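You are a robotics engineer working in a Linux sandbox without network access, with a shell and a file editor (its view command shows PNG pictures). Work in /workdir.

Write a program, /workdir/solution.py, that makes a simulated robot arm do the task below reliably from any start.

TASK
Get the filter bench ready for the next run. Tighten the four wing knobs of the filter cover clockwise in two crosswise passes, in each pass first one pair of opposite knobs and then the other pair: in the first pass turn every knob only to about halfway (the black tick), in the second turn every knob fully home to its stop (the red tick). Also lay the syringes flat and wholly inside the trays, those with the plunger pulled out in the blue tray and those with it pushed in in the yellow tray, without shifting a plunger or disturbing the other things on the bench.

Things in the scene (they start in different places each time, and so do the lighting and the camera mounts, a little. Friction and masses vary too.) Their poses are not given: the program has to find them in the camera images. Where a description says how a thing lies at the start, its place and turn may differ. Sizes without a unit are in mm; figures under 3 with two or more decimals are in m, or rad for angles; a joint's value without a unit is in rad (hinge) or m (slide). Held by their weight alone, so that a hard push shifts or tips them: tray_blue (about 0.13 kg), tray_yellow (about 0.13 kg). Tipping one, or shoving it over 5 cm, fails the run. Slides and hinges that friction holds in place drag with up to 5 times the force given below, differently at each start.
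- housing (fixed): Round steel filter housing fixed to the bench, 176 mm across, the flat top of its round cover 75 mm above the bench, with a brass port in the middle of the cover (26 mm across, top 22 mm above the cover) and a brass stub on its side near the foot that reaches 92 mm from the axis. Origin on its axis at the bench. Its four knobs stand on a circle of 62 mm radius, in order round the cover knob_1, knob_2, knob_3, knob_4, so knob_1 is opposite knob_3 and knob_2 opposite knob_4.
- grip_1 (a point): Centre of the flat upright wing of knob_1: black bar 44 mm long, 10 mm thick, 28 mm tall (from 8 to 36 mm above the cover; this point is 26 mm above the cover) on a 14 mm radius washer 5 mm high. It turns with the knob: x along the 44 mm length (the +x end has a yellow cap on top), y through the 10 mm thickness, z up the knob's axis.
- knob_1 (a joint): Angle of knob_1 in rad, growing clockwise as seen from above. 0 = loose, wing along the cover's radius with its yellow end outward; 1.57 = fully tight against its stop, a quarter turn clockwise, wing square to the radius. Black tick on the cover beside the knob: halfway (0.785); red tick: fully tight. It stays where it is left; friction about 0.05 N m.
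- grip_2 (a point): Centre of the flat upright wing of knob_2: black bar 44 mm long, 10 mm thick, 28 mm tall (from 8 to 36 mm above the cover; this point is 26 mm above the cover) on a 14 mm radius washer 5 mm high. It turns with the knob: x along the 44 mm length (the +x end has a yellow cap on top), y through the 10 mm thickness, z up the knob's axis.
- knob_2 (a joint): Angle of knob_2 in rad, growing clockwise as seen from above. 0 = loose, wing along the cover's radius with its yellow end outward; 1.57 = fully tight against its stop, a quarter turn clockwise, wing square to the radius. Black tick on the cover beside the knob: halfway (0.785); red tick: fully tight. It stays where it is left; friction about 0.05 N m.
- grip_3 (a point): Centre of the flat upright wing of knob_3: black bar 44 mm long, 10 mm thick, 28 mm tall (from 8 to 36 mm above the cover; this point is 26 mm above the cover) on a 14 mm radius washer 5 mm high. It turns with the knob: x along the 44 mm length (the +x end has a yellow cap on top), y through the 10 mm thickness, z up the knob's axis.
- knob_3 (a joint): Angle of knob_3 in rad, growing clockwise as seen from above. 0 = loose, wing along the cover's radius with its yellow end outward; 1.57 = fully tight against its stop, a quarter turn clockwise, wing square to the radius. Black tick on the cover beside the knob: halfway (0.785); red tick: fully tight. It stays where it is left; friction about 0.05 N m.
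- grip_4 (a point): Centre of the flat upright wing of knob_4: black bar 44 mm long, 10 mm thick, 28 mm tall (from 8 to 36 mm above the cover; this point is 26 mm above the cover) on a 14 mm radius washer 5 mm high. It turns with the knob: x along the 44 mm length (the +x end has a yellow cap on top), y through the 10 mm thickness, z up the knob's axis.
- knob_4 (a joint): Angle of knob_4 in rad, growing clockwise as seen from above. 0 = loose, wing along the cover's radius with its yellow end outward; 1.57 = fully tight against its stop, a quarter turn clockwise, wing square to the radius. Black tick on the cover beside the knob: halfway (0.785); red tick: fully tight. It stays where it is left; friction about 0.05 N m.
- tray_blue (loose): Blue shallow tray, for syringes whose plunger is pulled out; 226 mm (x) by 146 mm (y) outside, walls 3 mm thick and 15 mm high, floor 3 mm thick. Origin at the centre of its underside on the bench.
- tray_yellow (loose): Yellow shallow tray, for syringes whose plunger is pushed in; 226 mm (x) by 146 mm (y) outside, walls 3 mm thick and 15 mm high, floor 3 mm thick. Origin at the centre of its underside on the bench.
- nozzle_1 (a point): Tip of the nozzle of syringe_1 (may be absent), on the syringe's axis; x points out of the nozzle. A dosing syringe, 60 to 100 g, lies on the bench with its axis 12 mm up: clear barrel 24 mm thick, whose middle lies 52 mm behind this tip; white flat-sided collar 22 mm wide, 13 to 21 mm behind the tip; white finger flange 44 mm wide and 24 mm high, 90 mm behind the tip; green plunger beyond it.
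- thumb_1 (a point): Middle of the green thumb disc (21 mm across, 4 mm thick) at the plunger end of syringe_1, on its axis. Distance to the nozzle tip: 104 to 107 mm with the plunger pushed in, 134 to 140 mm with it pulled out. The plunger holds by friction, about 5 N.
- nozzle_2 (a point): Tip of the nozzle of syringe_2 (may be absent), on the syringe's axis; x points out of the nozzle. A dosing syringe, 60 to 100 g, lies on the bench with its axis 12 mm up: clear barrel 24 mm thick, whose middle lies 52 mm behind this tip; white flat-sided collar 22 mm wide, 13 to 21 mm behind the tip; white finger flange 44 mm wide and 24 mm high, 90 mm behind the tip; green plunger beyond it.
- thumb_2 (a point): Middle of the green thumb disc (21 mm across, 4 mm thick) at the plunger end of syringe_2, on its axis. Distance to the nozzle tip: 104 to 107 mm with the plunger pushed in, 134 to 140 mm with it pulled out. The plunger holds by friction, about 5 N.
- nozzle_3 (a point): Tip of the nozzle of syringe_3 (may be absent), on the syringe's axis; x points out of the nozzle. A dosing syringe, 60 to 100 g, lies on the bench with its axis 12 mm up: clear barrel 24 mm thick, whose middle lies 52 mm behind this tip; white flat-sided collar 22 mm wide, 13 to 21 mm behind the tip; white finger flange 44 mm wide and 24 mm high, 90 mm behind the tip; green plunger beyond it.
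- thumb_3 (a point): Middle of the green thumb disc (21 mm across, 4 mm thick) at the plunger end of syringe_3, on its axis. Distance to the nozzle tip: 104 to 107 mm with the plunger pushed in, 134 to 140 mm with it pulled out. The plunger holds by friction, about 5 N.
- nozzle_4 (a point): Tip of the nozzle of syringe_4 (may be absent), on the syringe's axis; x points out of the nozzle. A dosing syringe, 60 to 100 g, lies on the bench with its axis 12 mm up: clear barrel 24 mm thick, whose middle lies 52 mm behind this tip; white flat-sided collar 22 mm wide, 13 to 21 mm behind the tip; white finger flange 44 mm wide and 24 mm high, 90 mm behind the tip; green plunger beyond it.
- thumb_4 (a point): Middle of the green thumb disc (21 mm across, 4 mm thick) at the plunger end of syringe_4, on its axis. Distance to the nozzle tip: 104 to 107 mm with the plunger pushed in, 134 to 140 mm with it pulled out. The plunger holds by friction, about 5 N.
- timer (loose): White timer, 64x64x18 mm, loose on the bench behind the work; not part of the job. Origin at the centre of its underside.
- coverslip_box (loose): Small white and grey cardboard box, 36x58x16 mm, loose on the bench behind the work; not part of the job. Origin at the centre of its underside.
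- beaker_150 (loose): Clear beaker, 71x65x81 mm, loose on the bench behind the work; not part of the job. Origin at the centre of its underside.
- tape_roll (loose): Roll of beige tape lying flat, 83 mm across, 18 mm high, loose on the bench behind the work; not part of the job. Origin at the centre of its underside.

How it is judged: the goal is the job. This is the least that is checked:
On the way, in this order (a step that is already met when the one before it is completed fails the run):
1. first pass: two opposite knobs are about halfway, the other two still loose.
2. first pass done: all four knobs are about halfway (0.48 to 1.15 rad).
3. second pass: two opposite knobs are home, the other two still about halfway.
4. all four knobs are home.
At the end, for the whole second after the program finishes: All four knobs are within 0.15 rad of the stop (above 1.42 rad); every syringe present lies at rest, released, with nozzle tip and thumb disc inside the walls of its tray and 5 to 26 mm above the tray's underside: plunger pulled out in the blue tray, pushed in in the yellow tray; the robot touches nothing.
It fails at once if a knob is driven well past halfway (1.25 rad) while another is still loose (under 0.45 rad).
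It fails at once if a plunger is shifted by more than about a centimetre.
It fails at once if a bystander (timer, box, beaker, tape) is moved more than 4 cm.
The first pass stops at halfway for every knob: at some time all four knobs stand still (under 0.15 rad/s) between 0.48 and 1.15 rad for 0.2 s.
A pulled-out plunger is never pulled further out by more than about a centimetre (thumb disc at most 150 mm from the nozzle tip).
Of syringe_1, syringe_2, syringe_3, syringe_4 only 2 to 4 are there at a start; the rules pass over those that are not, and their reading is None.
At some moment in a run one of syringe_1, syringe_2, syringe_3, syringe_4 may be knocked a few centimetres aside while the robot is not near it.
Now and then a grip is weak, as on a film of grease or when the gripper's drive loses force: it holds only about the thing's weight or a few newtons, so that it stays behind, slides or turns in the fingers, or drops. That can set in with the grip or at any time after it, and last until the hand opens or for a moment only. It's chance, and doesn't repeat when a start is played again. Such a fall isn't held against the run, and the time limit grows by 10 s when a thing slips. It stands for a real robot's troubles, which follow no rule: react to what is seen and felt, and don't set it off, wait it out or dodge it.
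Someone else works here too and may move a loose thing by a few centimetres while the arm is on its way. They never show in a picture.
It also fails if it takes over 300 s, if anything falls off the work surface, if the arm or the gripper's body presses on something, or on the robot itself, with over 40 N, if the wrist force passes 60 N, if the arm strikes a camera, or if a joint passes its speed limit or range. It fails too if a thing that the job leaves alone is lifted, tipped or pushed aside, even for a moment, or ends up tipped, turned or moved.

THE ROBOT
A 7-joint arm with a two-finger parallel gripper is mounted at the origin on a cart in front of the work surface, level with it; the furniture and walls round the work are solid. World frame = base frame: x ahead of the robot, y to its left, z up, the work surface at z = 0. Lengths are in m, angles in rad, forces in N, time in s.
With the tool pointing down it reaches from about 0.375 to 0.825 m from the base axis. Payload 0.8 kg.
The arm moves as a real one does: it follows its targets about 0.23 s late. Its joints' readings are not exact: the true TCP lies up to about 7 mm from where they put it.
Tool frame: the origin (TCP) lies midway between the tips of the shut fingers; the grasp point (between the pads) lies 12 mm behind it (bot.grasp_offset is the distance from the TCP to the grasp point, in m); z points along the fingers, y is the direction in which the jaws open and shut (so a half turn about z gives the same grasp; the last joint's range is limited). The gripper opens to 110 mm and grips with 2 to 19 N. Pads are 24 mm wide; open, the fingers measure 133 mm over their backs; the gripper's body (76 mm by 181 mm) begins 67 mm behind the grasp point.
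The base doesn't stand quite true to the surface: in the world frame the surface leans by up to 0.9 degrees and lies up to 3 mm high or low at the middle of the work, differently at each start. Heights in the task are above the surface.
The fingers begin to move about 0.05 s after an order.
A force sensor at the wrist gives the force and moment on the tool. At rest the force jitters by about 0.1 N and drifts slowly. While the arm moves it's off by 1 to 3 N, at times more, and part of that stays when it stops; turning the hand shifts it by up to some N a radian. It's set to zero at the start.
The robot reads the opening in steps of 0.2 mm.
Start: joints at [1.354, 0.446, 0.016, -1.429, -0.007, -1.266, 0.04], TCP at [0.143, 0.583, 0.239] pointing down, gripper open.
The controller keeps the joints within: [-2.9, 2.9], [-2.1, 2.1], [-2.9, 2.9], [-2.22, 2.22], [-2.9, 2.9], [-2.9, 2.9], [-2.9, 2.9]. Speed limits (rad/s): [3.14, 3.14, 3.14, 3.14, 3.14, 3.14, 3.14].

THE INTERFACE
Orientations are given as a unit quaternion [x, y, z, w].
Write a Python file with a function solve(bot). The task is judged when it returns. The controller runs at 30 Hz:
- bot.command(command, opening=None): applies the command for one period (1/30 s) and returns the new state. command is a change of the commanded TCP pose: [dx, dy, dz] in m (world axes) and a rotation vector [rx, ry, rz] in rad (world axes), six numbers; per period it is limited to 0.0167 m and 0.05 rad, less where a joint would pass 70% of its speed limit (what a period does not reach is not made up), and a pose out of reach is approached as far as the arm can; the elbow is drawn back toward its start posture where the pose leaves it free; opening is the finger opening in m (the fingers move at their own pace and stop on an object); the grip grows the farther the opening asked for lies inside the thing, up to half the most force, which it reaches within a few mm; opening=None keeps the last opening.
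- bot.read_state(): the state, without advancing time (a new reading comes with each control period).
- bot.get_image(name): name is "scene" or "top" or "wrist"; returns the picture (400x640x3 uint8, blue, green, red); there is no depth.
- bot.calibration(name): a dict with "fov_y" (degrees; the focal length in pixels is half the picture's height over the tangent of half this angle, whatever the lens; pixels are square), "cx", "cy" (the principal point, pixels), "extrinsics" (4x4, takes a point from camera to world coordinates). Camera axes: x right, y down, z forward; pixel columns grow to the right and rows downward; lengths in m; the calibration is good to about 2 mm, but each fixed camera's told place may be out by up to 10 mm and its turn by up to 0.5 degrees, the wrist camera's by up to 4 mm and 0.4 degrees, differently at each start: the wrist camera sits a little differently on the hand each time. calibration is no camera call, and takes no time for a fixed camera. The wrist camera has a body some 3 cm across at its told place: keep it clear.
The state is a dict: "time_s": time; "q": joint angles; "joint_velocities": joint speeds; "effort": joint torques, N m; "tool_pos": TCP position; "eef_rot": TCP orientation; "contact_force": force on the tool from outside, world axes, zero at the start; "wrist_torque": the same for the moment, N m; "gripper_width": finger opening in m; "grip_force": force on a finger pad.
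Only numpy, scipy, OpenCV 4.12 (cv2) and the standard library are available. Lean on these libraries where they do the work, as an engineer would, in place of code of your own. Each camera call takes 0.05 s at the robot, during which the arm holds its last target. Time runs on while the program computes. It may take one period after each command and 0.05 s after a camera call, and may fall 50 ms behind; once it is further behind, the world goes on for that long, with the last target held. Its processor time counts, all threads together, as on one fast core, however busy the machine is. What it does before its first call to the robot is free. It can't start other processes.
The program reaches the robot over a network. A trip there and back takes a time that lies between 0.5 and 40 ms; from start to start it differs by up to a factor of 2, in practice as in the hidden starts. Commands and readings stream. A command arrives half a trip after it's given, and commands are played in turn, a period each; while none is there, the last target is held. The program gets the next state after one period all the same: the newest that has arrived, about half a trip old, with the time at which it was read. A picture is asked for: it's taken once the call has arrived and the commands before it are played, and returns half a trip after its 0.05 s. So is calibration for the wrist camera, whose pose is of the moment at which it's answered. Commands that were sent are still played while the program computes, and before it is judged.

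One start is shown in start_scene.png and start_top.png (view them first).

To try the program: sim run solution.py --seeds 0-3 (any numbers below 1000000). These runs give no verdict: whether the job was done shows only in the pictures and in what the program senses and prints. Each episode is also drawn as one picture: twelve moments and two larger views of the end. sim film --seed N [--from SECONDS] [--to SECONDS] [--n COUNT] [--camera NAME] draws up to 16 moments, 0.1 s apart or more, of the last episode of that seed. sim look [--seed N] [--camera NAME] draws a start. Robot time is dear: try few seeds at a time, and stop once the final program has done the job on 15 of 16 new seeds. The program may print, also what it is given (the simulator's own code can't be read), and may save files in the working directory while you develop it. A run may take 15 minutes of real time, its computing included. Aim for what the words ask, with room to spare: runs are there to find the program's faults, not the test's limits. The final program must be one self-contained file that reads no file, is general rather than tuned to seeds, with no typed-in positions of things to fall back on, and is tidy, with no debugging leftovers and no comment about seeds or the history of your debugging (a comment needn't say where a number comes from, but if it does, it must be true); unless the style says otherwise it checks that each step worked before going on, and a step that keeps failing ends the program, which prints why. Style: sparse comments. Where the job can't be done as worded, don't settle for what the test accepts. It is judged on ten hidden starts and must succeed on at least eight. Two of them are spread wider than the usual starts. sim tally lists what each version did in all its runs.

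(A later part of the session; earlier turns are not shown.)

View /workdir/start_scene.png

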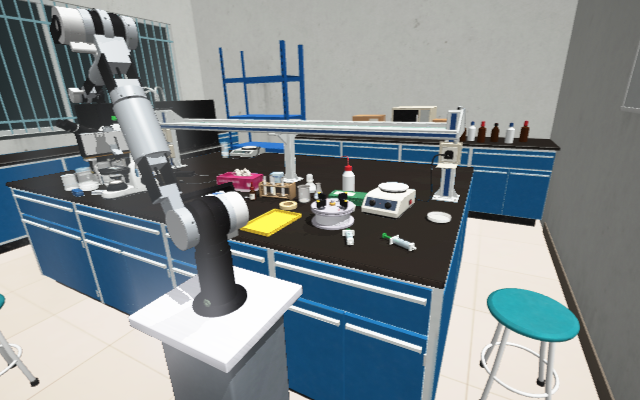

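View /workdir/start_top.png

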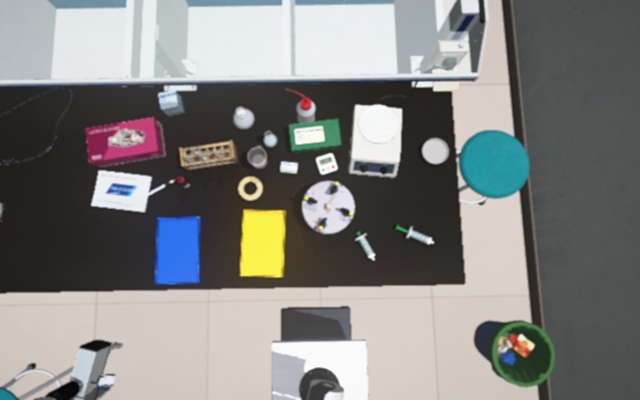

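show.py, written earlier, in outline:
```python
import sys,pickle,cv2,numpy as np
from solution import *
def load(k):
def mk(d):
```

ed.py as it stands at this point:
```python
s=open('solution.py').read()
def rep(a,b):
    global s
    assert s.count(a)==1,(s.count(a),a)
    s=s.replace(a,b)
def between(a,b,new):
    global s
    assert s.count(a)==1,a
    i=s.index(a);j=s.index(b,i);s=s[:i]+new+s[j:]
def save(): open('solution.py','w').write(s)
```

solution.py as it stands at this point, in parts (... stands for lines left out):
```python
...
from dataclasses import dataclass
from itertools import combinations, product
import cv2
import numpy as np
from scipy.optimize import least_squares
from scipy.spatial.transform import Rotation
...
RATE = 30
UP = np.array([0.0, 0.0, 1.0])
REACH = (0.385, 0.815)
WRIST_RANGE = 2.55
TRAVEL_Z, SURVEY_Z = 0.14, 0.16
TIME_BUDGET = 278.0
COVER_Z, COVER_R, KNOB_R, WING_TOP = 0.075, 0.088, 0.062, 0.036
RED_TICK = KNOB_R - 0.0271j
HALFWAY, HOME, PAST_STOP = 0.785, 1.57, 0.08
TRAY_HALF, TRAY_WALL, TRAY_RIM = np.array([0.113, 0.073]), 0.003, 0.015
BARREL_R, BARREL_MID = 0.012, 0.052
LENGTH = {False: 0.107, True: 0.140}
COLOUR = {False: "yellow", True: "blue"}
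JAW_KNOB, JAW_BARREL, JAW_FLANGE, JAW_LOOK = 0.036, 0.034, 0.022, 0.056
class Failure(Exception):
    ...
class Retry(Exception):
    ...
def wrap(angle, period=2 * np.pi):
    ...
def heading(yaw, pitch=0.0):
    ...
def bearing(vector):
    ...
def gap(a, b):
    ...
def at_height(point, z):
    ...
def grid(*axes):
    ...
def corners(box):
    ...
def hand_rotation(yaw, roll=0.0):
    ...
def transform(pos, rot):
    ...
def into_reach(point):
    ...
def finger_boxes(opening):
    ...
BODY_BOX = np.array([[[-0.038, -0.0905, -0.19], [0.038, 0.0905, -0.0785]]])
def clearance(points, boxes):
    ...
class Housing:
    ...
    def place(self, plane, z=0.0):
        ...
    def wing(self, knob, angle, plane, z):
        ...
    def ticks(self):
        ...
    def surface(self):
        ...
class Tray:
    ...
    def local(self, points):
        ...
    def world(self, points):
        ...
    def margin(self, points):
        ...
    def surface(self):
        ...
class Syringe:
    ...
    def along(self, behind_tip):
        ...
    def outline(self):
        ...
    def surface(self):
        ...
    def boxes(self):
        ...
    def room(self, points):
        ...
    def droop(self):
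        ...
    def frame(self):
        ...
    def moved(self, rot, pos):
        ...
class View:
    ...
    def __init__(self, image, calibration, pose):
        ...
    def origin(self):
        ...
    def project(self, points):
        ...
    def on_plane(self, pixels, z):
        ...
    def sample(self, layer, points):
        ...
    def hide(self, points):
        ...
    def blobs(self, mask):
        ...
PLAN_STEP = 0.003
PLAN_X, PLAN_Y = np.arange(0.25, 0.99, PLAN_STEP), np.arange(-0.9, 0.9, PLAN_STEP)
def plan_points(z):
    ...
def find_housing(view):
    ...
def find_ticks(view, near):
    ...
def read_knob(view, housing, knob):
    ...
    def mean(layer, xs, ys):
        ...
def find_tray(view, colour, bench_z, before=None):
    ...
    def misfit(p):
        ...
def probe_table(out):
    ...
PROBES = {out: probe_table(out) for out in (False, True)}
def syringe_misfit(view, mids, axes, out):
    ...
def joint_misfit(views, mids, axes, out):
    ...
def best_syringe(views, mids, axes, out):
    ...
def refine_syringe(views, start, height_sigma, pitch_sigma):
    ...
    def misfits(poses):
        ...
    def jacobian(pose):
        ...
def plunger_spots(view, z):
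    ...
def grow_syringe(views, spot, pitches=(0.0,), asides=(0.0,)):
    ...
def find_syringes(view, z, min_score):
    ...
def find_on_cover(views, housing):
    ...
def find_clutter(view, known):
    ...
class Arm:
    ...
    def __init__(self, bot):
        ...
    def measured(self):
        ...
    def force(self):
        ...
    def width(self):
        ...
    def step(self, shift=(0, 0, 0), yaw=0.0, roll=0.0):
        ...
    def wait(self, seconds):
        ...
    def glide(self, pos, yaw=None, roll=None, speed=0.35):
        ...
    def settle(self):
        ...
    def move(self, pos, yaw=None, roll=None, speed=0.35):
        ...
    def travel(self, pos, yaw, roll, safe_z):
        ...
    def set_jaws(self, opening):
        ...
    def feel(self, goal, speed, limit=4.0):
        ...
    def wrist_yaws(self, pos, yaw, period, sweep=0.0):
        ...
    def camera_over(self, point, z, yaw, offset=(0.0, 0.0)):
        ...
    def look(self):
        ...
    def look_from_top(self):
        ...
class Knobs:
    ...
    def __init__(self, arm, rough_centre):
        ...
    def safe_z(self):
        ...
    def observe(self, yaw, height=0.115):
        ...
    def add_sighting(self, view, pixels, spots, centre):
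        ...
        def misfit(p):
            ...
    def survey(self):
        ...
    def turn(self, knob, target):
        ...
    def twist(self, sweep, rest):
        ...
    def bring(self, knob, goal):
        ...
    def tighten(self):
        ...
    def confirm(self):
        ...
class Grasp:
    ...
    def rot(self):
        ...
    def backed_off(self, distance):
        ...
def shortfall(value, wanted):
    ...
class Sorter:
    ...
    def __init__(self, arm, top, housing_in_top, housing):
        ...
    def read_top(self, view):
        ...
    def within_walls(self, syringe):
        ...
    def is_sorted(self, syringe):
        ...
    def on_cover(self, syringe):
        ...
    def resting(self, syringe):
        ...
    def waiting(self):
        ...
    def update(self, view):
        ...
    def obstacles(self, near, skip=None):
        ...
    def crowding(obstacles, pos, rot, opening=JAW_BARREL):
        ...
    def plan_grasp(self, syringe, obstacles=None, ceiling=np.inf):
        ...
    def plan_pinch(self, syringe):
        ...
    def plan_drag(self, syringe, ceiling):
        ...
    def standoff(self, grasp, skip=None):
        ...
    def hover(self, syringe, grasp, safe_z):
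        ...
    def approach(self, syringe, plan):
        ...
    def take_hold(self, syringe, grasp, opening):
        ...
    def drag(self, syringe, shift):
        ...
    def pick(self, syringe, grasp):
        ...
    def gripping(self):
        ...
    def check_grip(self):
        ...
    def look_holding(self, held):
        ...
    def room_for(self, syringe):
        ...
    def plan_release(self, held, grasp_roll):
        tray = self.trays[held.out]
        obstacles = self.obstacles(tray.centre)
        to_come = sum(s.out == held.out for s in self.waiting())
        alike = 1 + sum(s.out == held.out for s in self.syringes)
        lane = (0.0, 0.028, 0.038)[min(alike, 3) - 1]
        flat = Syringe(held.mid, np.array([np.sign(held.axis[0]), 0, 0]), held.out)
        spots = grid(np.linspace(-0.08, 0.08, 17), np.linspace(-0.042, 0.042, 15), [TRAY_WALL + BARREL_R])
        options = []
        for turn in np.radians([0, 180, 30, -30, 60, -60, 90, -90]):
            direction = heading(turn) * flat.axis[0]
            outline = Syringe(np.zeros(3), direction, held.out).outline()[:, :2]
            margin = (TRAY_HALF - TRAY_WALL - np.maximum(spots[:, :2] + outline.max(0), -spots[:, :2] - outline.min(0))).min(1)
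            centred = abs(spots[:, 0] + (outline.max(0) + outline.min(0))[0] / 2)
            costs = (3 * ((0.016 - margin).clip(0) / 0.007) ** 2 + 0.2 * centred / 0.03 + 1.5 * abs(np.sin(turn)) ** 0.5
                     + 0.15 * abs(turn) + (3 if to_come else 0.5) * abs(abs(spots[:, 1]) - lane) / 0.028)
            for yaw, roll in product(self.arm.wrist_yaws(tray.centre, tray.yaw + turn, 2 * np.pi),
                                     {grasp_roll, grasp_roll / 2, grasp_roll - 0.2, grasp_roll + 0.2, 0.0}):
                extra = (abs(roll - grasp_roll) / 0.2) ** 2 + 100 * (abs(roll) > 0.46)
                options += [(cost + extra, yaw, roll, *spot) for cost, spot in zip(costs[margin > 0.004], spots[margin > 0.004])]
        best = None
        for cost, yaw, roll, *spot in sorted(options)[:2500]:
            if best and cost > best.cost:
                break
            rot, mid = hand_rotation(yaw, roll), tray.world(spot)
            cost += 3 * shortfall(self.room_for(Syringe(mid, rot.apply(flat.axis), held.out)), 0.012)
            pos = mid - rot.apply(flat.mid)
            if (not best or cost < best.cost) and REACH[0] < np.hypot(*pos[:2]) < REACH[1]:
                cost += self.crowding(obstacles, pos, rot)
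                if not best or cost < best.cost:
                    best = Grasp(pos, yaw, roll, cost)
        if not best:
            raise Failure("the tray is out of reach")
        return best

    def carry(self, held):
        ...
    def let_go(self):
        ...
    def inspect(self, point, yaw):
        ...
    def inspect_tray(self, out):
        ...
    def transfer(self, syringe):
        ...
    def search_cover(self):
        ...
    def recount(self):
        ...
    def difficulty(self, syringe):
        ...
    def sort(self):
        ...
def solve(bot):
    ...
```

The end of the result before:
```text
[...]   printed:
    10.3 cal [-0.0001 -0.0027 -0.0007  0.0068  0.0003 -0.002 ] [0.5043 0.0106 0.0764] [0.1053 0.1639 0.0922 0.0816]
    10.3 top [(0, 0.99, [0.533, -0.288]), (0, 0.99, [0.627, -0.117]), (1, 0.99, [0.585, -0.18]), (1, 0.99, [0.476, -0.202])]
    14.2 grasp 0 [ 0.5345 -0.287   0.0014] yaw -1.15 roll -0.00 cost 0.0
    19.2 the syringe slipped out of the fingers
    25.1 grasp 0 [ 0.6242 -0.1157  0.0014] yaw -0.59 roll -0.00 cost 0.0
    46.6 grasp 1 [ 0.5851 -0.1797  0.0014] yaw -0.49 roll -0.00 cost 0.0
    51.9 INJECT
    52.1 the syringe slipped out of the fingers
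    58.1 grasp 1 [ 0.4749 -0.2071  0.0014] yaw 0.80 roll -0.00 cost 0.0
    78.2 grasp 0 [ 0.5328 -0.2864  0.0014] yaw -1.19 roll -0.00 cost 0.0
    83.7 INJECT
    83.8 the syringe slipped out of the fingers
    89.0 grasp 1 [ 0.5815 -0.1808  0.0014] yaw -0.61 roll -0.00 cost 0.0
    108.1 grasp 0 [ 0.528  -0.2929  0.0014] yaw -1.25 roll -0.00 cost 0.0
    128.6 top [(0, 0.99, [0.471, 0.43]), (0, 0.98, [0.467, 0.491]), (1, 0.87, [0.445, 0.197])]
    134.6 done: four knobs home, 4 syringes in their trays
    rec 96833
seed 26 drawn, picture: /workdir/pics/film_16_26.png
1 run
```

```bash
cd /workdir; python3 - <<'E'
from show import *
np.set_printoptions(precision=1,suppress=True,linewidth=200)
for k in ('96833','2966','21131'):
    r=load(k);L=np.array(r['log'])
    i=np.where((L[:-1,16]<8)&(L[1:,16]>8)&(L[1:,15]>.02)&(L[1:,15]<.026))[0];last=-99
    for j in i:
        if j-last<60: continue
        last=j;s=L[j:j+36:3];print(k,L[j,0].round(1),'F',s[:,16],'w',s[:,15]*1e3)
E
python3 show.py 1137 140 200; cp m.png m1.png
```

View /workdir/m1.png

```text
96833 18.6 F [ 4.2  9.9 10.4  3.   3.8  3.8  0.   0.   0.   0.   0.   0. ] w [25.2 23.9 23.9 23.9 23.9 23.9  5.8  0.7  0.5  0.5  0.5  5.3]
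96833 29.3 F [ 2.5  9.9 10.3  9.4  9.4  9.4  9.4  9.4  9.4  9.4  9.4  9.4] w [25.2 23.9 23.9 23.9 23.9 23.9 23.9 23.9 23.9 23.9 23.9 23.9]
96833 50.8 F [ 2.8 10.2 10.4  9.8  9.5  9.5  9.5  9.5  9.5  9.5  9.5  9.5] w [25.2 23.9 23.9 23.7 23.7 23.7 23.7 23.7 23.7 23.7 23.7 23.7]
96833 62.6 F [0.8 9.6 9.5 9.5 9.5 9.5 9.5 9.5 9.5 9.5 9.5 9.5] w [25.2 23.7 23.7 23.7 23.7 23.7 23.7 23.7 23.7 23.7 23.7 23.7]
96833 82.6 F [ 3.3 10.7 10.4  9.5  9.4  9.4  9.4  9.4  9.4  9.4  9.4  9.4] w [25.2 23.9 23.9 23.7 23.7 23.7 23.7 23.7 23.7 23.7 23.7 23.7]
96833 92.7 F [ 2.9  9.8 10.4  9.5  9.5  9.5  9.5  9.5  9.5  9.5  9.5  9.5] w [25.2 23.7 23.7 23.7 23.7 23.7 23.7 23.7 23.7 23.7 23.7 23.7]
96833 112.4 F [ 3.4 10.7 10.5  9.5  9.4  9.4  9.4  9.4  9.4  9.4  9.4  9.4] w [25.2 23.9 23.9 23.7 23.7 23.7 23.7 23.7 23.7 23.7 23.7 23.7]
2966 18.7 F [ 4.7 11.5 11.4  9.7  9.5  9.5  9.5  9.5  9.5  9.5  9.5  9.5] w [25.2 23.7 23.7 23.7 23.7 23.7 23.7 23.7 23.7 23.7 23.7 23.7]
2966 36.2 F [1.6 9.7 9.5 9.5 9.5 9.5 9.5 9.5 9.5 9.5 9.5 9.5] w [25.2 23.7 23.7 23.7 23.7 23.7 23.7 23.7 23.7 23.7 23.7 23.7]
2966 57.0 F [1.1 9.6 4.1 3.  3.  2.9 0.  0.  0.  0.  0.  0. ] w [25.2 23.9 23.9 23.9 23.9 23.5  4.3  0.5  0.5  0.5  0.5  5.3]
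2966 65.8 F [1.1 9.6 9.5 9.4 9.4 9.4 9.4 9.4 9.4 9.4 9.4 9.4] w [25.2 23.9 23.9 23.9 23.9 23.9 23.9 23.9 23.9 23.9 23.9 23.9]
2966 79.0 F [ 5.4 11.1 11.  10.5  8.8  8.8  8.8  8.8  8.8  8.8  8.8  8.8] w [29.2 24.9 24.9 24.7 24.2 24.2 24.2 24.2 24.2 24.2 24.2 24.2]
2966 96.9 F [0.1 9.5 9.5 9.5 9.5 9.5 9.5 9.5 9.5 9.5 9.5 9.5] w [25.2 23.7 23.7 23.7 23.7 23.7 23.7 23.7 23.7 23.7 23.7 23.7]
2966 111.8 F [ 2.5 11.  10.5  9.5  9.5  9.5  9.5  9.5  9.5  9.5  9.5  9.5] w [25.2 23.7 23.7 23.7 23.7 23.7 23.7 23.7 23.7 23.7 23.7 23.7]
2966 126.4 F [ 2.2 11.1 10.1  9.3  9.3  9.3  9.3  9.3  9.3  9.3  9.3  9.3] w [25.2 23.9 23.9 23.9 23.9 23.9 23.9 23.9 23.9 23.9 23.9 23.9]
2966 155.0 F [0.9 9.6 9.5 9.5 9.5 9.5 9.5 9.5 9.5 9.5 9.5 9.5] w [25.2 23.7 23.7 23.7 23.7 23.7 23.7 23.7 23.7 23.7 23.7 23.7]
2966 176.7 F [ 2.2 10.2  9.2  9.2  9.2  9.2  9.2  9.2  9.2  9.2  9.2  9.2] w [25.2 24.2 24.2 24.2 24.2 24.2 24.2 24.2 24.2 24.2 24.2 24.2]
2966 206.3 F [0.2 9.3 9.3 9.3 9.3 9.3 9.3 9.3 9.3 9.3 9.3 9.3] w [25.2 24.  24.  24.  24.  24.  24.  24.  24.  24.  24.  24. ]
21131 84.5 F [2.4 9.6 9.6 7.4 7.4 7.4 7.4 0.  0.  0.  0.  0. ] w [26.2 23.7 23.7 23.7 23.7 23.7 23.7  4.   0.5  0.5  0.5  8.2]
21131 95.3 F [1.1 9.7 9.7 9.5 9.5 9.5 9.5 9.5 9.5 9.5 9.5 9.5] w [26.2 23.7 23.7 23.7 23.7 23.7 23.7 23.7 23.7 23.7 23.7 23.7]
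21131 117.6 F [ 3.  10.3 10.8  9.5  9.5  9.5  9.5  9.5  9.5  9.5  9.5  9.5] w [26.4 23.7 23.7 23.7 23.7 23.7 23.7 23.7 23.7 23.7 23.7 23.7]
```

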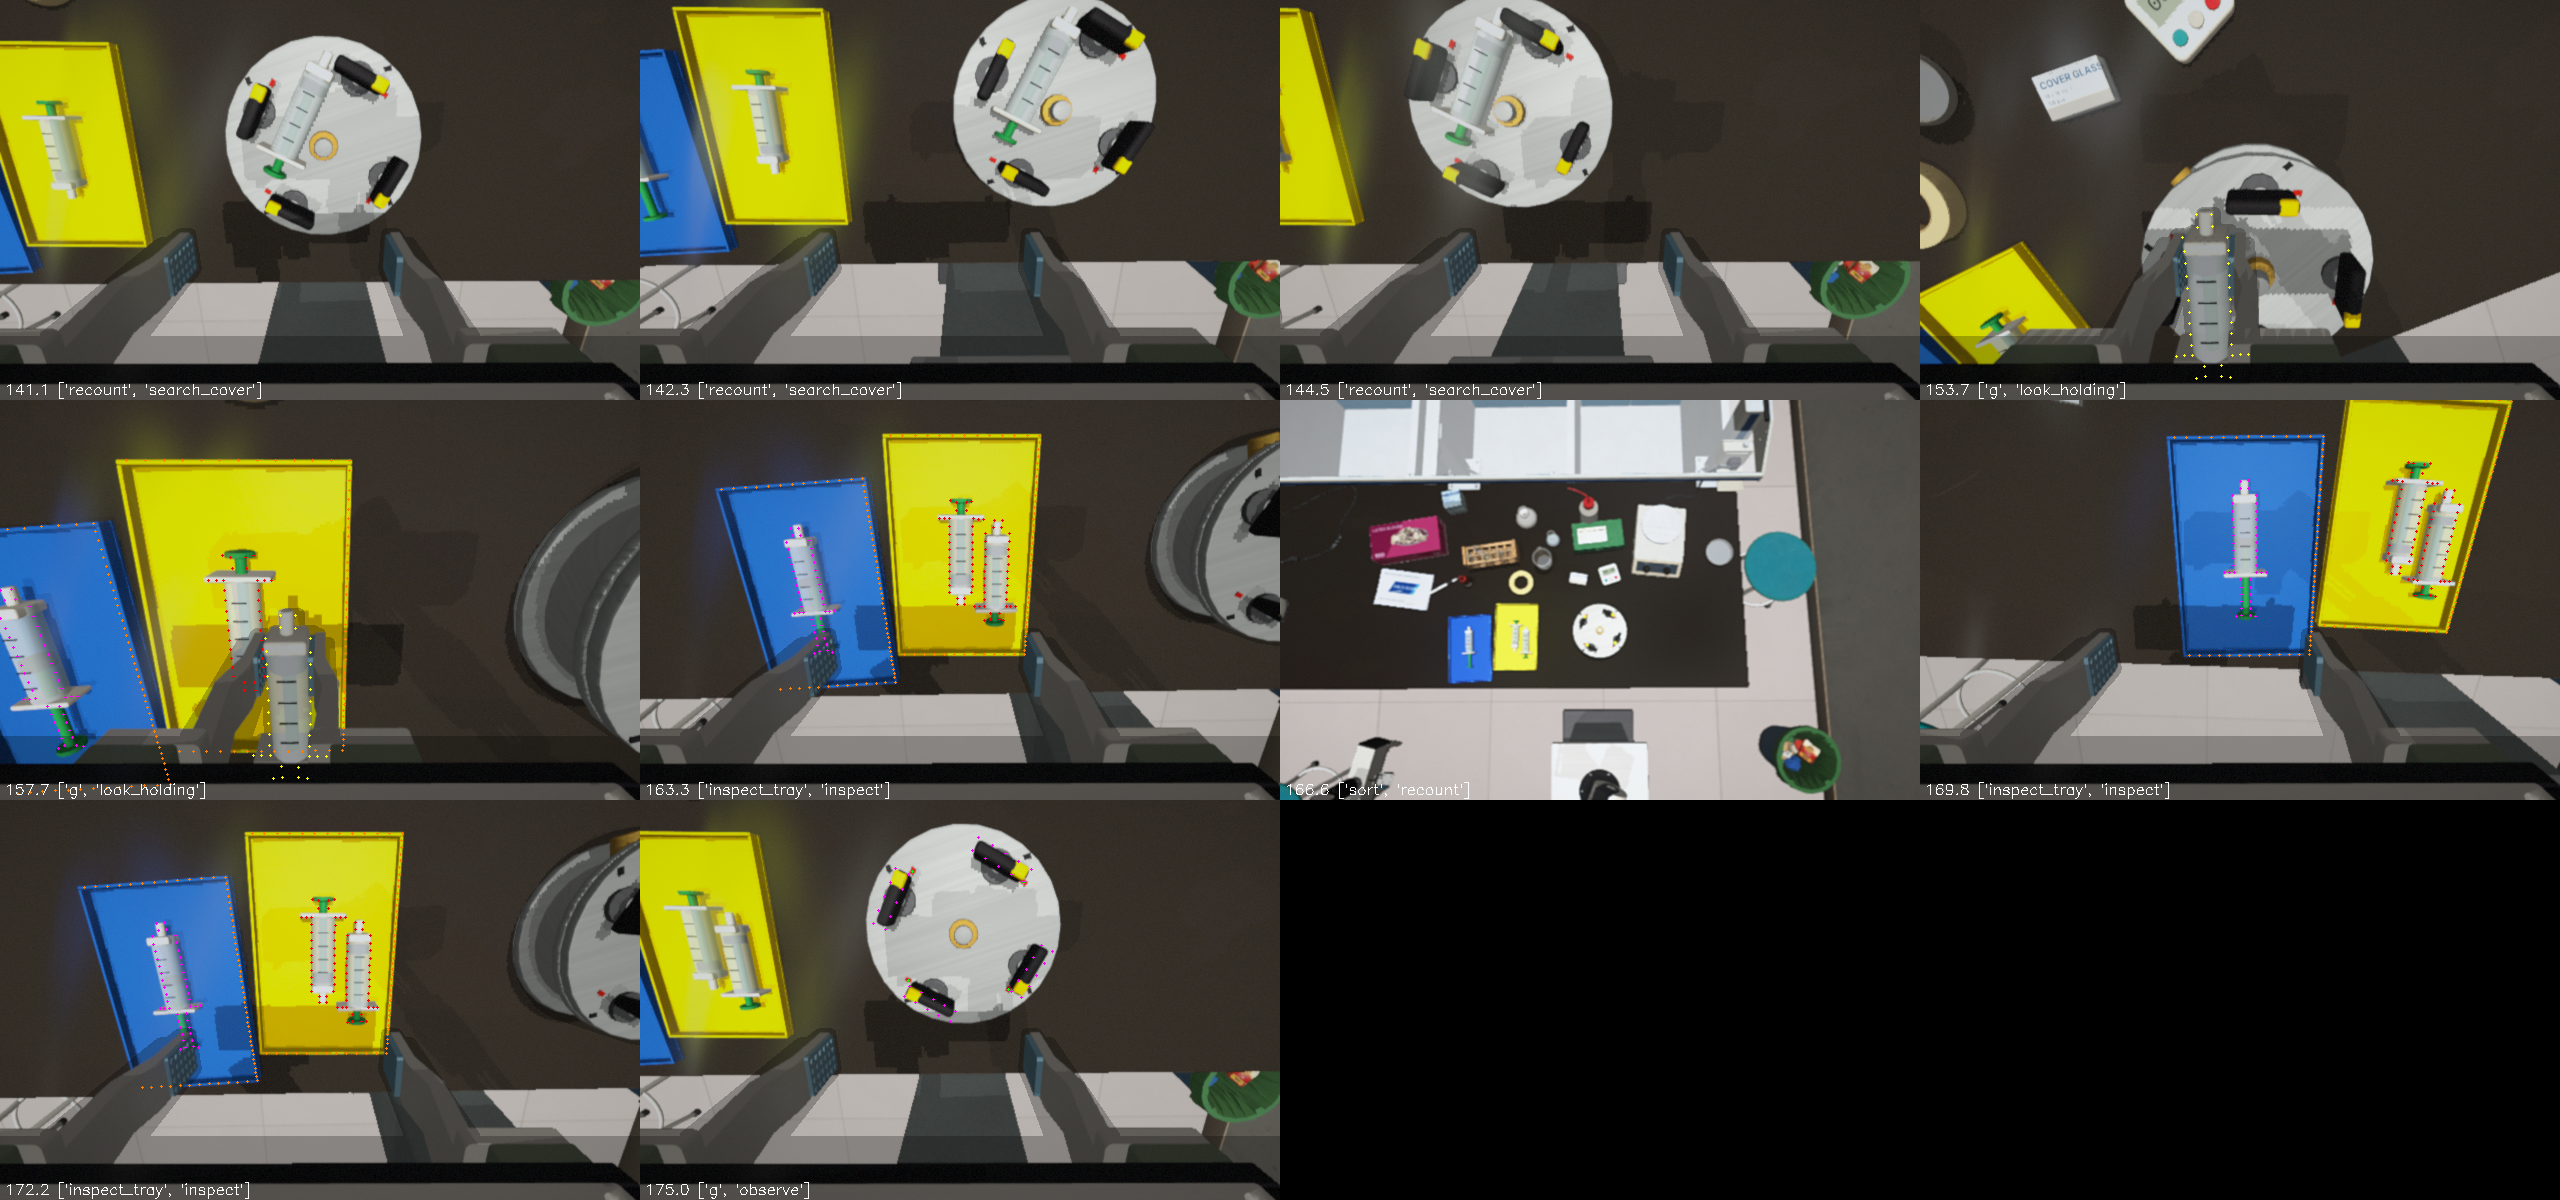

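```bash
cd /workdir; python3 - <<'E'
from ed import *
rep("alike = 1 + sum(s.out == held.out for s in self.syringes)","alike = max(1, self.count - sum(s.out != held.out for s in self.syringes))")
rep("(3 if to_come else 0.5)","(3 if to_come or len(self.syringes) + 1 < self.count else 0.5)")
save()
E
sed -n '/^# -* the arm/,$p' solution.py; awk 'length>120{print FILENAME": "FNR": "length}' solution.py; wc -l solution.py
```

```text
# ---------------------------------------------------------------- the arm

class Arm:
    """Keeps the commanded pose, moves it smoothly and takes pictures."""

    def __init__(self, bot):
        self.bot = bot
        self.state = bot.read_state()
        self.pos, self.rot = self.measured()
        self.park = self.pos.copy()
        self.yaw, self.roll = bearing(self.rot.apply([1, 0, 0])), 0.0
        self.opening = None
        self.watch = None
        self.lens = bot.calibration("wrist")
        self.told_mount = np.linalg.inv(transform(self.pos, self.rot)) @ self.lens["extrinsics"]
        self.mount = self.told_mount

    def measured(self):
        return np.array(self.state["tool_pos"]), Rotation.from_quat(self.state["eef_rot"])

    @property
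    def force(self):
        return np.array(self.state["contact_force"])

    @property
    def width(self):
        return self.state["gripper_width"]

    def step(self, shift=(0, 0, 0), yaw=0.0, roll=0.0):
        self.pos, self.yaw, self.roll = self.pos + shift, self.yaw + yaw, self.roll + roll
        turn = (hand_rotation(self.yaw, self.roll) * self.rot.inv()).as_rotvec()
        turn *= 0.048 / max(0.048, np.linalg.norm(turn))
        self.state = self.bot.command(np.r_[shift, turn], self.opening)
        self.rot = Rotation.from_rotvec(turn) * self.rot
        if self.watch:
            self.watch()

    def wait(self, seconds):
        for _ in range(round(seconds * RATE)):
            self.step()

    def glide(self, pos, yaw=None, roll=None, speed=0.35):
        shift = pos - self.pos
        turn = 0.0 if yaw is None else yaw - self.yaw
        lean = 0.0 if roll is None else roll - self.roll
        distance, angle = np.linalg.norm(shift), np.hypot(turn, lean)
        seconds = max(1.5 * distance / speed, 1.5 * angle / 1.3, np.sqrt(6 * distance / 1.5), 0.1)
        phase = np.linspace(0, 1, int(seconds * RATE) + 2)
        for share in np.diff(phase ** 2 * (3 - 2 * phase)):
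            self.step(shift * share, turn * share, lean * share)

    def settle(self):
        self.wait(0.3)
        for _ in range(RATE):
            if abs(np.array(self.state["joint_velocities"])).max() < 0.015:
                break
            self.step()

    def move(self, pos, yaw=None, roll=None, speed=0.35):
        """Glide and come to rest, making up for what the controller did not reach."""
        for _ in range(2):
            self.glide(pos, yaw, roll, speed)
            self.settle()
            actual, rot = self.measured()
            if np.linalg.norm(actual - pos) < 0.006 and (rot * self.rot.inv()).magnitude() < 0.025:
                return True
            self.pos, self.rot = actual, rot
        return False

    def travel(self, pos, yaw, roll, safe_z):
        """Go up, across and down."""
        if self.pos[2] < safe_z - 0.005:
            self.glide(at_height(self.pos, safe_z))
        if pos[2] < safe_z - 0.005:
            self.glide(at_height(pos, safe_z), yaw, roll)
            self.wait(0.15)
        return self.move(pos, yaw, roll)

    def set_jaws(self, opening):
        self.opening = opening
        self.wait(0.2)
        for _ in range(RATE):
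            before = self.width
            self.wait(0.07)
            if abs(self.width - before) < 0.0003:
                break

    def feel(self, goal, speed, limit=4.0):
        """Creep toward the goal; on a push from below, back off to where it began and return True."""
        rest = self.force
        line = goal - self.pos
        count = max(1, int(np.linalg.norm(line) / speed * RATE))
        for index in range(count + 8):
            self.step(line / count * (index < count))
            if self.force[2] - rest[2] > limit:
                back = self.measured()[0][2] + 0.0005 - self.pos[2]
                kick = np.clip(back, 0, 0.006) * UP
                self.step(back * UP + kick)
                self.step()
                self.step(-kick)
                return True
            rest += 0.03 * (self.force - rest)
        return False

    def wrist_yaws(self, pos, yaw, period, sweep=0.0):
        """Equivalent hand yaws that keep the last joint in range, also after turning by sweep."""
        base = bearing(pos)
        yaws = base + wrap(yaw - base, period) + period * np.arange(-1, 2)
        return [y for y in yaws if max(abs(y - base), abs(y + sweep - base)) < WRIST_RANGE]

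    def camera_over(self, point, z, yaw, offset=(0.0, 0.0)):
        """The TCP place that puts the wrist camera above the point, shifted by offset in hand axes."""
        shift = hand_rotation(yaw).apply(self.mount[:3, 3] + [*offset, 0])
        return into_reach(at_height(point - shift, z))

    def look(self):
        image = self.bot.get_image("wrist")
        self.step()
        hand = transform(*self.measured())
        view = View(image, self.lens, hand @ self.mount)
        view.hand = hand
        for box in finger_boxes(self.width):
            view.hide(corners(box) @ hand[:3, :3].T + hand[:3, 3])
        view.visible[int(view.principal[1] + 0.48 * view.focal):] = 0
        return view

    def look_from_top(self):
        calibration = self.bot.calibration("top")
        return View(self.bot.get_image("top"), calibration, np.array(calibration["extrinsics"]))


# ---------------------------------------------------------------- the knobs

class Knobs:
    """Measures the housing, and with it the wrist camera's mount, and turns the knobs."""

    def __init__(self, arm, rough_centre):
        self.arm = arm
        self.housing = Housing(rough_centre, None, np.zeros(2), np.zeros(4))
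        self.sightings = []
        self.correction = np.zeros(6)

    @property
    def safe_z(self):
        return self.housing.centre[2] + WING_TOP + 0.03

    def observe(self, yaw, height=0.115):
        arm, housing = self.arm, self.housing
        for extra in (0.0, 0.03, 0.06):
            spot = arm.camera_over(housing.centre, housing.centre[2] + height + extra, yaw, (-0.02, 0))
            arm.travel(spot, yaw, 0.0, self.safe_z)
            view = arm.look()
            ticks = housing.angles.max() < 1.1 and find_ticks(view, housing.centre)
            if ticks:
                self.add_sighting(view, *ticks)
            elif len(self.sightings) < 3:
                continue
            angles = [read_knob(view, housing, knob) for knob in range(4)]
            if None not in angles:
                housing.angles = np.array(angles)
                return
        raise Failure("the knobs cannot be made out")

    def add_sighting(self, view, pixels, spots, centre):
        """Fit the housing's pose and the camera's mount to all the ticks seen so far."""
        arm, housing = self.arm, self.housing
        turns = np.angle((spots - centre) / RED_TICK)
        if housing.yaw is None:
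            housing.centre[:2], housing.yaw = (centre.real, centre.imag), turns[0]
        self.sightings.append((view, pixels, np.round((turns - housing.yaw) / (np.pi / 2)).astype(int) % 4))

        def misfit(p):
            self.correction = p[:6]
            arm.mount = arm.told_mount @ transform(p[:3], Rotation.from_rotvec(p[3:6]))
            housing.centre, housing.yaw, housing.lean = p[6:9].copy(), p[9], p[10:]
            ticks, errors = housing.ticks(), [p[:3] / 0.006, p[3:6] / 0.01, p[10:] / 0.025]
            for picture, seen, which in self.sightings:
                picture.pose = picture.hand @ arm.mount
                errors.append((picture.project(ticks[which]) - seen).ravel())
            return np.concatenate(errors)

        start = np.r_[self.correction, housing.centre, housing.yaw, housing.lean]
        misfit(least_squares(misfit, start, loss="soft_l1", f_scale=0.7, max_nfev=20).x)

    def survey(self):
        base = bearing(self.housing.centre)
        for turn, height in ((1.3, 0.14), (0.0, 0.1), (-1.3, 0.115)):
            self.observe(base + turn, height)

    def turn(self, knob, target):
        """Returns whether the wing still lay flat between the pads at the end of the turn."""
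        arm, housing = self.arm, self.housing
        angle = housing.angles[knob]
        grip = housing.wing(knob, angle, 0j, 0.017)
        yaws = arm.wrist_yaws(grip, housing.yaw + knob * np.pi / 2 - angle, np.pi, angle - target)
        yaw = min(yaws, key=lambda y: abs(y - arm.yaw))
        arm.opening = JAW_KNOB
        followed = False
        if arm.travel(grip + 0.028 * UP, yaw, 0.0, self.safe_z) and not arm.feel(grip, 0.035, limit=6.0):
            rest = arm.force
            arm.set_jaws(0.0)
            if 0.007 < arm.width < 0.018:
                self.twist(angle - target, rest)
                followed = 0.009 < arm.width < 0.012
            arm.set_jaws(JAW_KNOB)
        arm.glide(at_height(arm.pos, self.safe_z), speed=0.2)
        return followed

    def twist(self, sweep, rest):
        """Turn the hand about the knob, giving way to forces that show it is off the knob's axis."""
        arm = self.arm
        phase = np.linspace(0, 1, int(max(1.5 * abs(sweep) / 0.9, 0.5) * RATE))
        for share in np.r_[np.diff(phase ** 2 * (3 - 2 * phase)), np.zeros(10)]:
            push = arm.force - rest
            dead = np.array([4.0, 4.0, 1.5])
            arm.step(1e-5 * (push - push.clip(-dead, dead)), sweep * share)

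    def bring(self, knob, goal):
        for _ in range(4):
            followed = self.turn(knob, goal + PAST_STOP * (goal == HOME))
            self.observe(self.arm.yaw)
            angle = self.housing.angles[knob]
            print(f"knob {knob + 1}: {angle:.2f} rad, wanted {goal:.2f}")
            if angle > HOME - (0.12 if followed else 0.04) if goal == HOME else abs(angle - goal) < 0.15:
                return
        raise Failure(f"knob {knob + 1} stays at {angle:.2f} rad instead of {goal:.2f}")

    def tighten(self):
        for goal, knob in product((HALFWAY, HOME), (0, 2, 1, 3)):
            self.bring(knob, goal)

    def confirm(self):
        """Look once more, and tighten any knob that has been knocked back."""
        self.observe(bearing(self.housing.centre))
        for knob in (0, 2, 1, 3):
            if self.housing.angles[knob] < HOME - 0.1:
                self.bring(knob, HOME)


# ---------------------------------------------------------------- the syringes

@dataclass
class Grasp:
    pos: np.ndarray
    yaw: float
    roll: float
    cost: float

    @property
    def rot(self):
        return hand_rotation(self.yaw, self.roll)

    def backed_off(self, distance):
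        return self.pos - self.rot.apply([0, 0, distance])


def shortfall(value, wanted):
    return (max(0.0, wanted - value) / 0.005) ** 2


class Sorter:
    """Keeps track of the syringes and trays and carries each syringe to its tray."""

    def __init__(self, arm, top, housing_in_top, housing):
        self.arm, self.housing = arm, housing
        self.bench_z = housing.centre[2] - COVER_Z
        self.safe_z = self.bench_z + TRAVEL_Z
        self.top_error = housing.centre - housing_in_top
        self.blocked = []
        self.read_top(top)
        self.count = len(self.syringes)

    def read_top(self, view):
        view.pose = view.pose.copy()
        view.pose[:3, 3] += self.top_error
        self.trays = {out: find_tray(view, COLOUR[out], self.bench_z) for out in COLOUR}
        if None in self.trays.values():
            raise Failure("a tray is not in the top picture")
        self.syringes = find_syringes(view, self.bench_z + BARREL_R, 0.86)
        things = [self.housing, *self.trays.values(), *self.syringes]
        self.clutter = find_clutter(view, [thing.surface() for thing in things]) + self.bench_z * UP

    def within_walls(self, syringe):
        tray = self.trays[syringe.out]
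        return tray.margin(syringe.along([0, LENGTH[syringe.out]])) > 0.002 and tray.margin(syringe.outline()) > -0.003

    def is_sorted(self, syringe):
        return self.within_walls(syringe) and all(other.room(syringe.surface()) > -0.003
                                                  for other in self.syringes if other is not syringe)

    def on_cover(self, syringe):
        return syringe.mid[2] > self.housing.centre[2]

    def resting(self, syringe):
        """A single picture tells height poorly, so a syringe that is not on the cover is taken to lie flat."""
        if self.on_cover(syringe):
            return syringe
        return Syringe(at_height(syringe.mid, self.bench_z + BARREL_R), heading(bearing(syringe.axis)), syringe.out)

    def waiting(self):
        return [s for s in self.syringes if not self.is_sorted(s)]

    def update(self, view):
        """Take over the trays and syringes that the wrist picture shows; returns those syringes."""
        if gap(view.origin, self.housing.centre) < 0.4:
            view.hide(self.housing.surface())
        for out, old in self.trays.items():
            if gap(view.origin, old.centre) > 0.3 or view.sample(view.visible, old.surface()).mean() < 0.45:
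                continue
            new = find_tray(view, COLOUR[out], self.bench_z, old)
            if new:
                self.trays[out] = new
                turn = Rotation.from_euler("z", wrap(new.yaw - old.yaw, np.pi))
                for syringe in self.syringes:
                    if old.margin(syringe.mid) > 0:
                        syringe.mid, syringe.axis = new.centre + turn.apply(syringe.mid - old.centre), turn.apply(syringe.axis)
        seen = find_syringes(view, self.bench_z + BARREL_R, 0.82)
        pairs = sorted(product(self.syringes, seen), key=lambda pair: gap(pair[0].mid, pair[1].mid))
        matched = []
        for old, new in pairs:
            if old not in matched and new in seen and old.out == new.out and gap(old.mid, new.mid) < 0.09:
                old.mid, old.axis = new.mid, new.axis
                matched.append(old)
                seen.remove(new)
        fresh = [s for s in seen if s.score > 0.88 and all(gap(s.mid, old.mid) > 0.018 for old in self.syringes)
                 and view.sample(view.visible, s.along(np.linspace(0, LENGTH[True], 12))).min() > 0.5]
        self.syringes += fresh
        return matched + fresh

    def obstacles(self, near, skip=None):
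        things = [*self.trays.values(), *(s for s in self.syringes if s is not skip)]
        groups = self.housing.surface(), np.vstack([thing.surface() for thing in things]), self.clutter
        return [points[np.hypot(*(points - near).T[:2]) < 0.2] for points in groups]

    @staticmethod
    def crowding(obstacles, pos, rot, opening=JAW_BARREL):
        """Penalty for a hand pose that comes close to things; the clutter's height is only a guess."""
        housing, loose, clutter = ((points - pos) @ rot.as_matrix() for points in obstacles)
        fingers = finger_boxes(opening)
        return (3 * shortfall(clearance(housing, BODY_BOX), 0.011) + shortfall(clearance(loose, BODY_BOX), 0.01)
                + 10 * shortfall(clearance(housing, fingers), 0.005) + 4 * shortfall(clearance(loose, fingers), 0.005)
< truncated lines 342-367 >
....mid, syringe), []
        for inward in bearing(syringe.axis) + np.array([1, -1]) * np.pi / 2:
            pos = at_height(syringe.along(0.09) - 0.0275 * heading(inward), self.bench_z)
            for yaw in self.arm.wrist_yaws(pos, inward, np.pi):
                cost = self.crowding(obstacles, pos, hand_rotation(yaw), JAW_FLANGE) + abs(wrap(yaw - inward)) / 2
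                options.append(Grasp(pos, yaw, 0.0, cost + 0.1 * abs(yaw - self.arm.yaw)))
        return min(options, key=lambda grasp: grasp.cost)

    def plan_drag(self, syringe, ceiling):
        """A shift along the bench that makes room for the hand at less than the given cost, or None."""
        obstacles, pinch = self.obstacles(syringe.mid, syringe), self.plan_pinch(syringe)
        low = np.vstack(obstacles)
        low = low[low[:, 2] < self.bench_z + 0.04]
        needed = min(syringe.room(low) - 0.001, 0.006)
        best = None
        for distance, turn in product((0.03, 0.05), np.arange(8) * np.pi / 4):
            shift = distance * heading(bearing(syringe.axis) + turn)
            if min(syringe.room(low - share * shift) for share in (0.25, 0.5, 0.75, 1)) < needed:
                continue
            cost = pinch.cost + 30 * distance + self.crowding(obstacles, pinch.pos + shift, pinch.rot, JAW_FLANGE)
            shifted = Syringe(syringe.mid + shift, syringe.axis, syringe.out)
            cost += self.plan_grasp(shifted, obstacles, min(ceiling - cost, 4)).cost
            if cost < ceiling:
                best, ceiling = shift, cost
        return best

    def standoff(self, grasp, skip=None):
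        """How far back from the grasp the hand is surely clear of everything."""
        points = (np.vstack(self.obstacles(grasp.pos, skip)) - grasp.pos) @ grasp.rot.as_matrix()
        return next((d for d in (0.036, 0.055, 0.075) if clearance(points + d * UP, BODY_BOX) > 0.004), 0.1)

    def hover(self, syringe, grasp, safe_z):
        spot = grasp.backed_off(self.standoff(grasp, syringe) + 0.019)
        self.arm.opening = JAW_LOOK
        if not self.arm.travel(spot, grasp.yaw, grasp.roll, safe_z):
            raise Retry("the syringe is out of reach")

    def approach(self, syringe, plan):
        """Hover over the syringe until a fresh picture finds it where it was expected; returns the grasp."""
        arm, grasp = self.arm, plan(syringe)
        self.hover(syringe, grasp, self.safe_z + 0.03 * self.on_cover(syringe))
        if self.on_cover(syringe):
            return grasp
        for _ in range(4):
            expected = syringe.along([0, 0.09])
            if syringe not in self.update(arm.look()) and syringe not in self.inspect(syringe.mid, arm.yaw):
                self.syringes.remove(syringe)
                raise Retry("the syringe is no longer where it was")
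            grasp = plan(syringe)
            spot = grasp.backed_off(arm.pos[2] - grasp.pos[2])
            change = gap(spot, arm.pos) + 0.08 * (abs(grasp.yaw - arm.yaw) + abs(grasp.roll - arm.roll))
            if change < 0.016:
                return grasp
            self.hover(syringe, grasp, 0.0 if change < 0.035 else self.safe_z)
            if max(map(gap, expected, syringe.along([0, 0.09]))) < 0.007:
                return grasp
        raise Retry("the syringe does not hold still in the pictures")

    def take_hold(self, syringe, grasp, opening):
        """Lower the open fingers until they feel the bench, and close them."""
        arm = self.arm
        arm.opening = opening
        arm.move(grasp.backed_off(self.standoff(grasp, syringe)), grasp.yaw, grasp.roll)
        if self.on_cover(syringe):
            arm.feel(grasp.pos, 0.015)
        elif not (arm.feel(grasp.backed_off(0.012), 0.025) or arm.feel(grasp.backed_off(-0.016), 0.012)):
            raise Retry("the fingers did not find the bench")
        if arm.pos[2] > grasp.pos[2] + 0.012:
            self.blocked.append((grasp.pos, grasp.roll))
            if arm.pos[2] > max(grasp.pos[2] + 0.012, syringe.mid[2] - 0.002):
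                raise Retry("the hand came down on something")
        arm.glide(arm.pos + 0.001 * UP)
        arm.set_jaws(0.0)

    def drag(self, syringe, shift):
        """Slide a syringe that the hand has no room to grip, by its flange."""
        arm = self.arm
        self.take_hold(syringe, self.approach(syringe, self.plan_pinch), JAW_FLANGE)
        if not 0.0015 < arm.width < 0.008:
            raise Retry(f"the jaws closed to {arm.width * 1000:.0f} mm, not on the flange")
        arm.move(arm.pos + shift + 0.002 * UP, speed=0.04)
        syringe.mid = syringe.mid + shift
        self.let_go()

    def pick(self, syringe, grasp):
        """Returns the syringe in hand coordinates."""
        self.take_hold(syringe, grasp, JAW_BARREL)
        if not self.gripping():
            self.blocked.append((grasp.pos, grasp.roll))
            raise Retry(f"the jaws closed to {self.arm.width * 1000:.0f} mm, not on the barrel")
        held = self.resting(syringe).moved(grasp.rot.inv(), -grasp.rot.inv().apply(grasp.pos))
        held.mid[1:] = 0.0, held.mid[2] + 0.0015
        return held

    def gripping(self):
        return 0.0195 < self.arm.width < 0.027

    def check_grip(self):
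        if not self.gripping():
            raise Retry("the syringe slipped out of the fingers")

    def look_holding(self, held):
        """A wrist picture with the held syringe masked out, and that syringe's present pose in the hand."""
        view = self.arm.look()
        pos, rot = self.arm.measured()
        slide, sink, pitch = grid(np.arange(-0.036, 0.037, 0.003), [-0.004, 0, 0.004], np.arange(-1.5, 1.51, 0.075)).T
        axes = Rotation.from_euler("y", pitch).apply(held.axis)
        mids = held.mid + slide[:, None] * axes + sink[:, None] * UP
        changed = best_syringe([view], rot.apply(mids) + pos, rot.apply(axes), held.out)
        changed = refine_syringe([view], changed, 0.002, 0.2)
        seen = refine_syringe([view], held.moved(rot, pos), 0.001, 0.02)
        if changed.score > seen.score + 0.04:
            seen = changed
        for box in seen.boxes():
            view.hide(seen.frame().apply(corners(box)) + seen.mid)
        seen = seen.moved(rot.inv(), -rot.inv().apply(pos))
        seen.mid[1:] = held.mid[1:]
        return view, seen

    def room_for(self, syringe):
        return min([0.012] + [syringe.room(other.surface()) for other in self.syringes if gap(other.mid, syringe.mid) < 0.2])

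    def plan_release(self, held, grasp_roll):
        tray = self.trays[held.out]
        obstacles = self.obstacles(tray.centre)
        to_come = sum(s.out == held.out for s in self.waiting())
        alike = max(1, self.count - sum(s.out != held.out for s in self.syringes))
        lane = (0.0, 0.028, 0.038)[min(alike, 3) - 1]
        flat = Syringe(held.mid, np.array([np.sign(held.axis[0]), 0, 0]), held.out)
        spots = grid(np.linspace(-0.08, 0.08, 17), np.linspace(-0.042, 0.042, 15), [TRAY_WALL + BARREL_R])
        options = []
        for turn in np.radians([0, 180, 30, -30, 60, -60, 90, -90]):
            direction = heading(turn) * flat.axis[0]
            outline = Syringe(np.zeros(3), direction, held.out).outline()[:, :2]
            margin = (TRAY_HALF - TRAY_WALL - np.maximum(spots[:, :2] + outline.max(0), -spots[:, :2] - outline.min(0))).min(1)
            centred = abs(spots[:, 0] + (outline.max(0) + outline.min(0))[0] / 2)
            costs = (3 * ((0.016 - margin).clip(0) / 0.007) ** 2 + 0.2 * centred / 0.03 + 1.5 * abs(np.sin(turn)) ** 0.5
                     + 0.15 * abs(turn) + (3 if to_come or len(self.syringes) + 1 < self.count else 0.5) * abs(abs(spots[:, 1]) - lane) / 0.028)
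            for yaw, roll in product(self.arm.wrist_yaws(tray.centre, tray.yaw + turn, 2 * np.pi),
                                     {grasp_roll, grasp_roll / 2, grasp_roll - 0.2, grasp_roll + 0.2, 0.0}):
                extra = (abs(roll - grasp_roll) / 0.2) ** 2 + 100 * (abs(roll) > 0.46)
                options += [(cost + extra, yaw, roll, *spot) for cost, spot in zip(costs[margin > 0.004], spots[margin > 0.004])]
        best = None
        for cost, yaw, roll, *spot in sorted(options)[:2500]:
            if best and cost > best.cost:
                break
            rot, mid = hand_rotation(yaw, roll), tray.world(spot)
            cost += 3 * shortfall(self.room_for(Syringe(mid, rot.apply(flat.axis), held.out)), 0.012)
            pos = mid - rot.apply(flat.mid)
            if (not best or cost < best.cost) and REACH[0] < np.hypot(*pos[:2]) < REACH[1]:
                cost += self.crowding(obstacles, pos, rot)
                if not best or cost < best.cost:
                    best = Grasp(pos, yaw, roll, cost)
        if not best:
            raise Failure("the tray is out of reach")
        return best

    def carry(self, held):
        arm = self.arm
        grasp_roll = arm.roll
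        arm.move(arm.pos + 0.04 * UP, speed=0.12)
        _, held = self.look_holding(held)
        safe_z = self.safe_z + held.droop()
        for _ in range(3):
            release, planned_for = self.plan_release(held, grasp_roll), self.trays[held.out]
            room = self.room_for(held.moved(release.rot, release.pos))
            height = max(self.standoff(release), held.droop() + 0.03) + 0.019
            arm.travel(release.pos + height * UP, release.yaw, release.roll, safe_z)
            view, now = self.look_holding(held)
            self.update(view)
            steady = abs(now.mid[0] - held.mid[0]) < 0.008 and abs(now.droop() - held.droop()) < 0.025
            held = now
            tray = self.trays[held.out]
            crowded = self.room_for(held.moved(release.rot, release.pos)) < room - 0.006
            if steady and not crowded and gap(planned_for.centre, tray.centre) + 0.08 * abs(planned_for.yaw - tray.yaw) < 0.009:
                break
        arm.glide(arm.pos - 0.015 * UP, speed=0.1)
        arm.wait(0.2)
        if not (arm.feel(release.pos + 0.014 * UP, 0.03, 3.0) or arm.feel(release.pos - 0.016 * UP, 0.012, 3.0)):
            raise Retry("the tray's floor was not felt")
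        arm.watch = None
        pos, rot = arm.measured()
        self.syringes.append(held.moved(rot, pos))
        self.let_go()

    def let_go(self):
        arm = self.arm
        if not arm.opening:
            arm.set_jaws(max(arm.width + 0.008, 0.016))
        arm.glide(arm.pos - arm.rot.apply([0, 0, 0.03]), speed=0.1)

    def inspect(self, point, yaw):
        arm = self.arm
        arm.glide(at_height(arm.pos, max(arm.pos[2], self.safe_z)))
        arm.opening = 0.11
        arm.move(arm.camera_over(point, self.bench_z + SURVEY_Z, yaw, (-0.045, 0)), yaw, 0.0)
        return self.update(arm.look())

    def inspect_tray(self, out):
        seen = self.inspect(self.trays[out].centre, self.trays[out].yaw)
        self.syringes = [s for s in self.syringes if s in seen or self.trays[out].margin(s.mid) < 0]

    def transfer(self, syringe):
        arm = self.arm
        syringe.tries += 1
        carrying = False
        try:
            grasp = self.approach(syringe, self.plan_grasp)
            shift = self.plan_drag(syringe, grasp.cost - 3) if grasp.cost > 7 and not self.on_cover(syringe) else None
            if shift is not None:
                self.drag(syringe, shift)
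                grasp = self.approach(syringe, self.plan_grasp)
            held = self.pick(syringe, grasp)
            self.syringes.remove(syringe)
            arm.watch, carrying = self.check_grip, True
            self.carry(held)
            self.inspect_tray(held.out)
        except Retry as trouble:
            print(trouble)
            arm.watch = None
            lost_at = arm.measured()[0]
            arm.settle()
            self.let_go()
            self.syringes = [s for s in self.syringes if not self.on_cover(s)]
            if carrying:
                self.inspect(lost_at, arm.yaw)

    def search_cover(self):
        arm, views = self.arm, []
        for offset in ((-0.03, 0), (0.0, 0.08), (0.0, -0.08)):
            arm.travel(arm.camera_over(self.housing.centre, self.safe_z + 0.045, 0.0, offset), 0.0, 0.0, self.safe_z)
            views.append(arm.look())
        syringe = find_on_cover(views, self.housing)
        if syringe:
            self.syringes.append(syringe)

    def recount(self):
        """Look over the whole bench with the arm out of the way, then closely where that view is poor."""
        arm = self.arm
        arm.travel(arm.park, bearing(arm.park), 0.0, self.safe_z)
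        self.read_top(arm.look_from_top())
        for out in sorted(self.trays, key=lambda out: gap(self.trays[out].centre, arm.pos)):
            self.inspect_tray(out)
        if len(self.syringes) < self.count:
            self.search_cover()
        for turn in np.radians([90, 180, 270, 0]):
            if len(self.syringes) < self.count:
                self.inspect(self.housing.centre + 0.13 * heading(turn), 0.0)

    def difficulty(self, syringe):
        """Of two that overlap in a tray, one that also lies over a wall or higher up goes first."""
        buried = 30 - 1000 * (syringe.mid[2] - self.bench_z - BARREL_R) if self.within_walls(syringe) else 0
        return self.plan_grasp(syringe).cost + 20 * syringe.tries + buried

    def sort(self):
        most_sorted = setbacks = 0
        while True:
            if not self.waiting():
                if self.arm.state["time_s"] < TIME_BUDGET:
                    self.recount()
                if not self.waiting() and len(self.syringes) >= self.count:
                    return
            if self.waiting():
                self.transfer(min(self.waiting(), key=self.difficulty))
            else:
                print("a syringe is missing")
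                setbacks += 2
            done = len(self.syringes) - len(self.waiting())
            setbacks = 0 if done > most_sorted else setbacks + 1
            most_sorted = max(most_sorted, done)
            late = self.arm.state["time_s"] > TIME_BUDGET
            if done < self.count and (late or setbacks > 5):
                raise Failure(f"{done} of {self.count} syringes are sorted and "
                              + ("time is running out" if late else "the next one keeps failing"))


def solve(bot):
    arm = Arm(bot)
    try:
        top = arm.look_from_top()
        housing_in_top = find_housing(top)
        knobs = Knobs(arm, housing_in_top.copy())
        knobs.survey()
        knobs.tighten()
        sorter = Sorter(arm, top, housing_in_top, knobs.housing)
        sorter.sort()
        knobs.confirm()
        print(f"done: four knobs home, {len(sorter.syringes)} syringes in their trays")
    except Failure as reason:
        print("stopped:", reason)
    arm.watch = None
    arm.settle()
solution.py: 183: 124
solution.py: 188: 122
solution.py: 789: 127
solution.py: 960: 125
solution.py: 974: 127
solution.py: 977: 144
solution.py: 981: 129
solution.py: 1014: 128
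1131 solution.py
```

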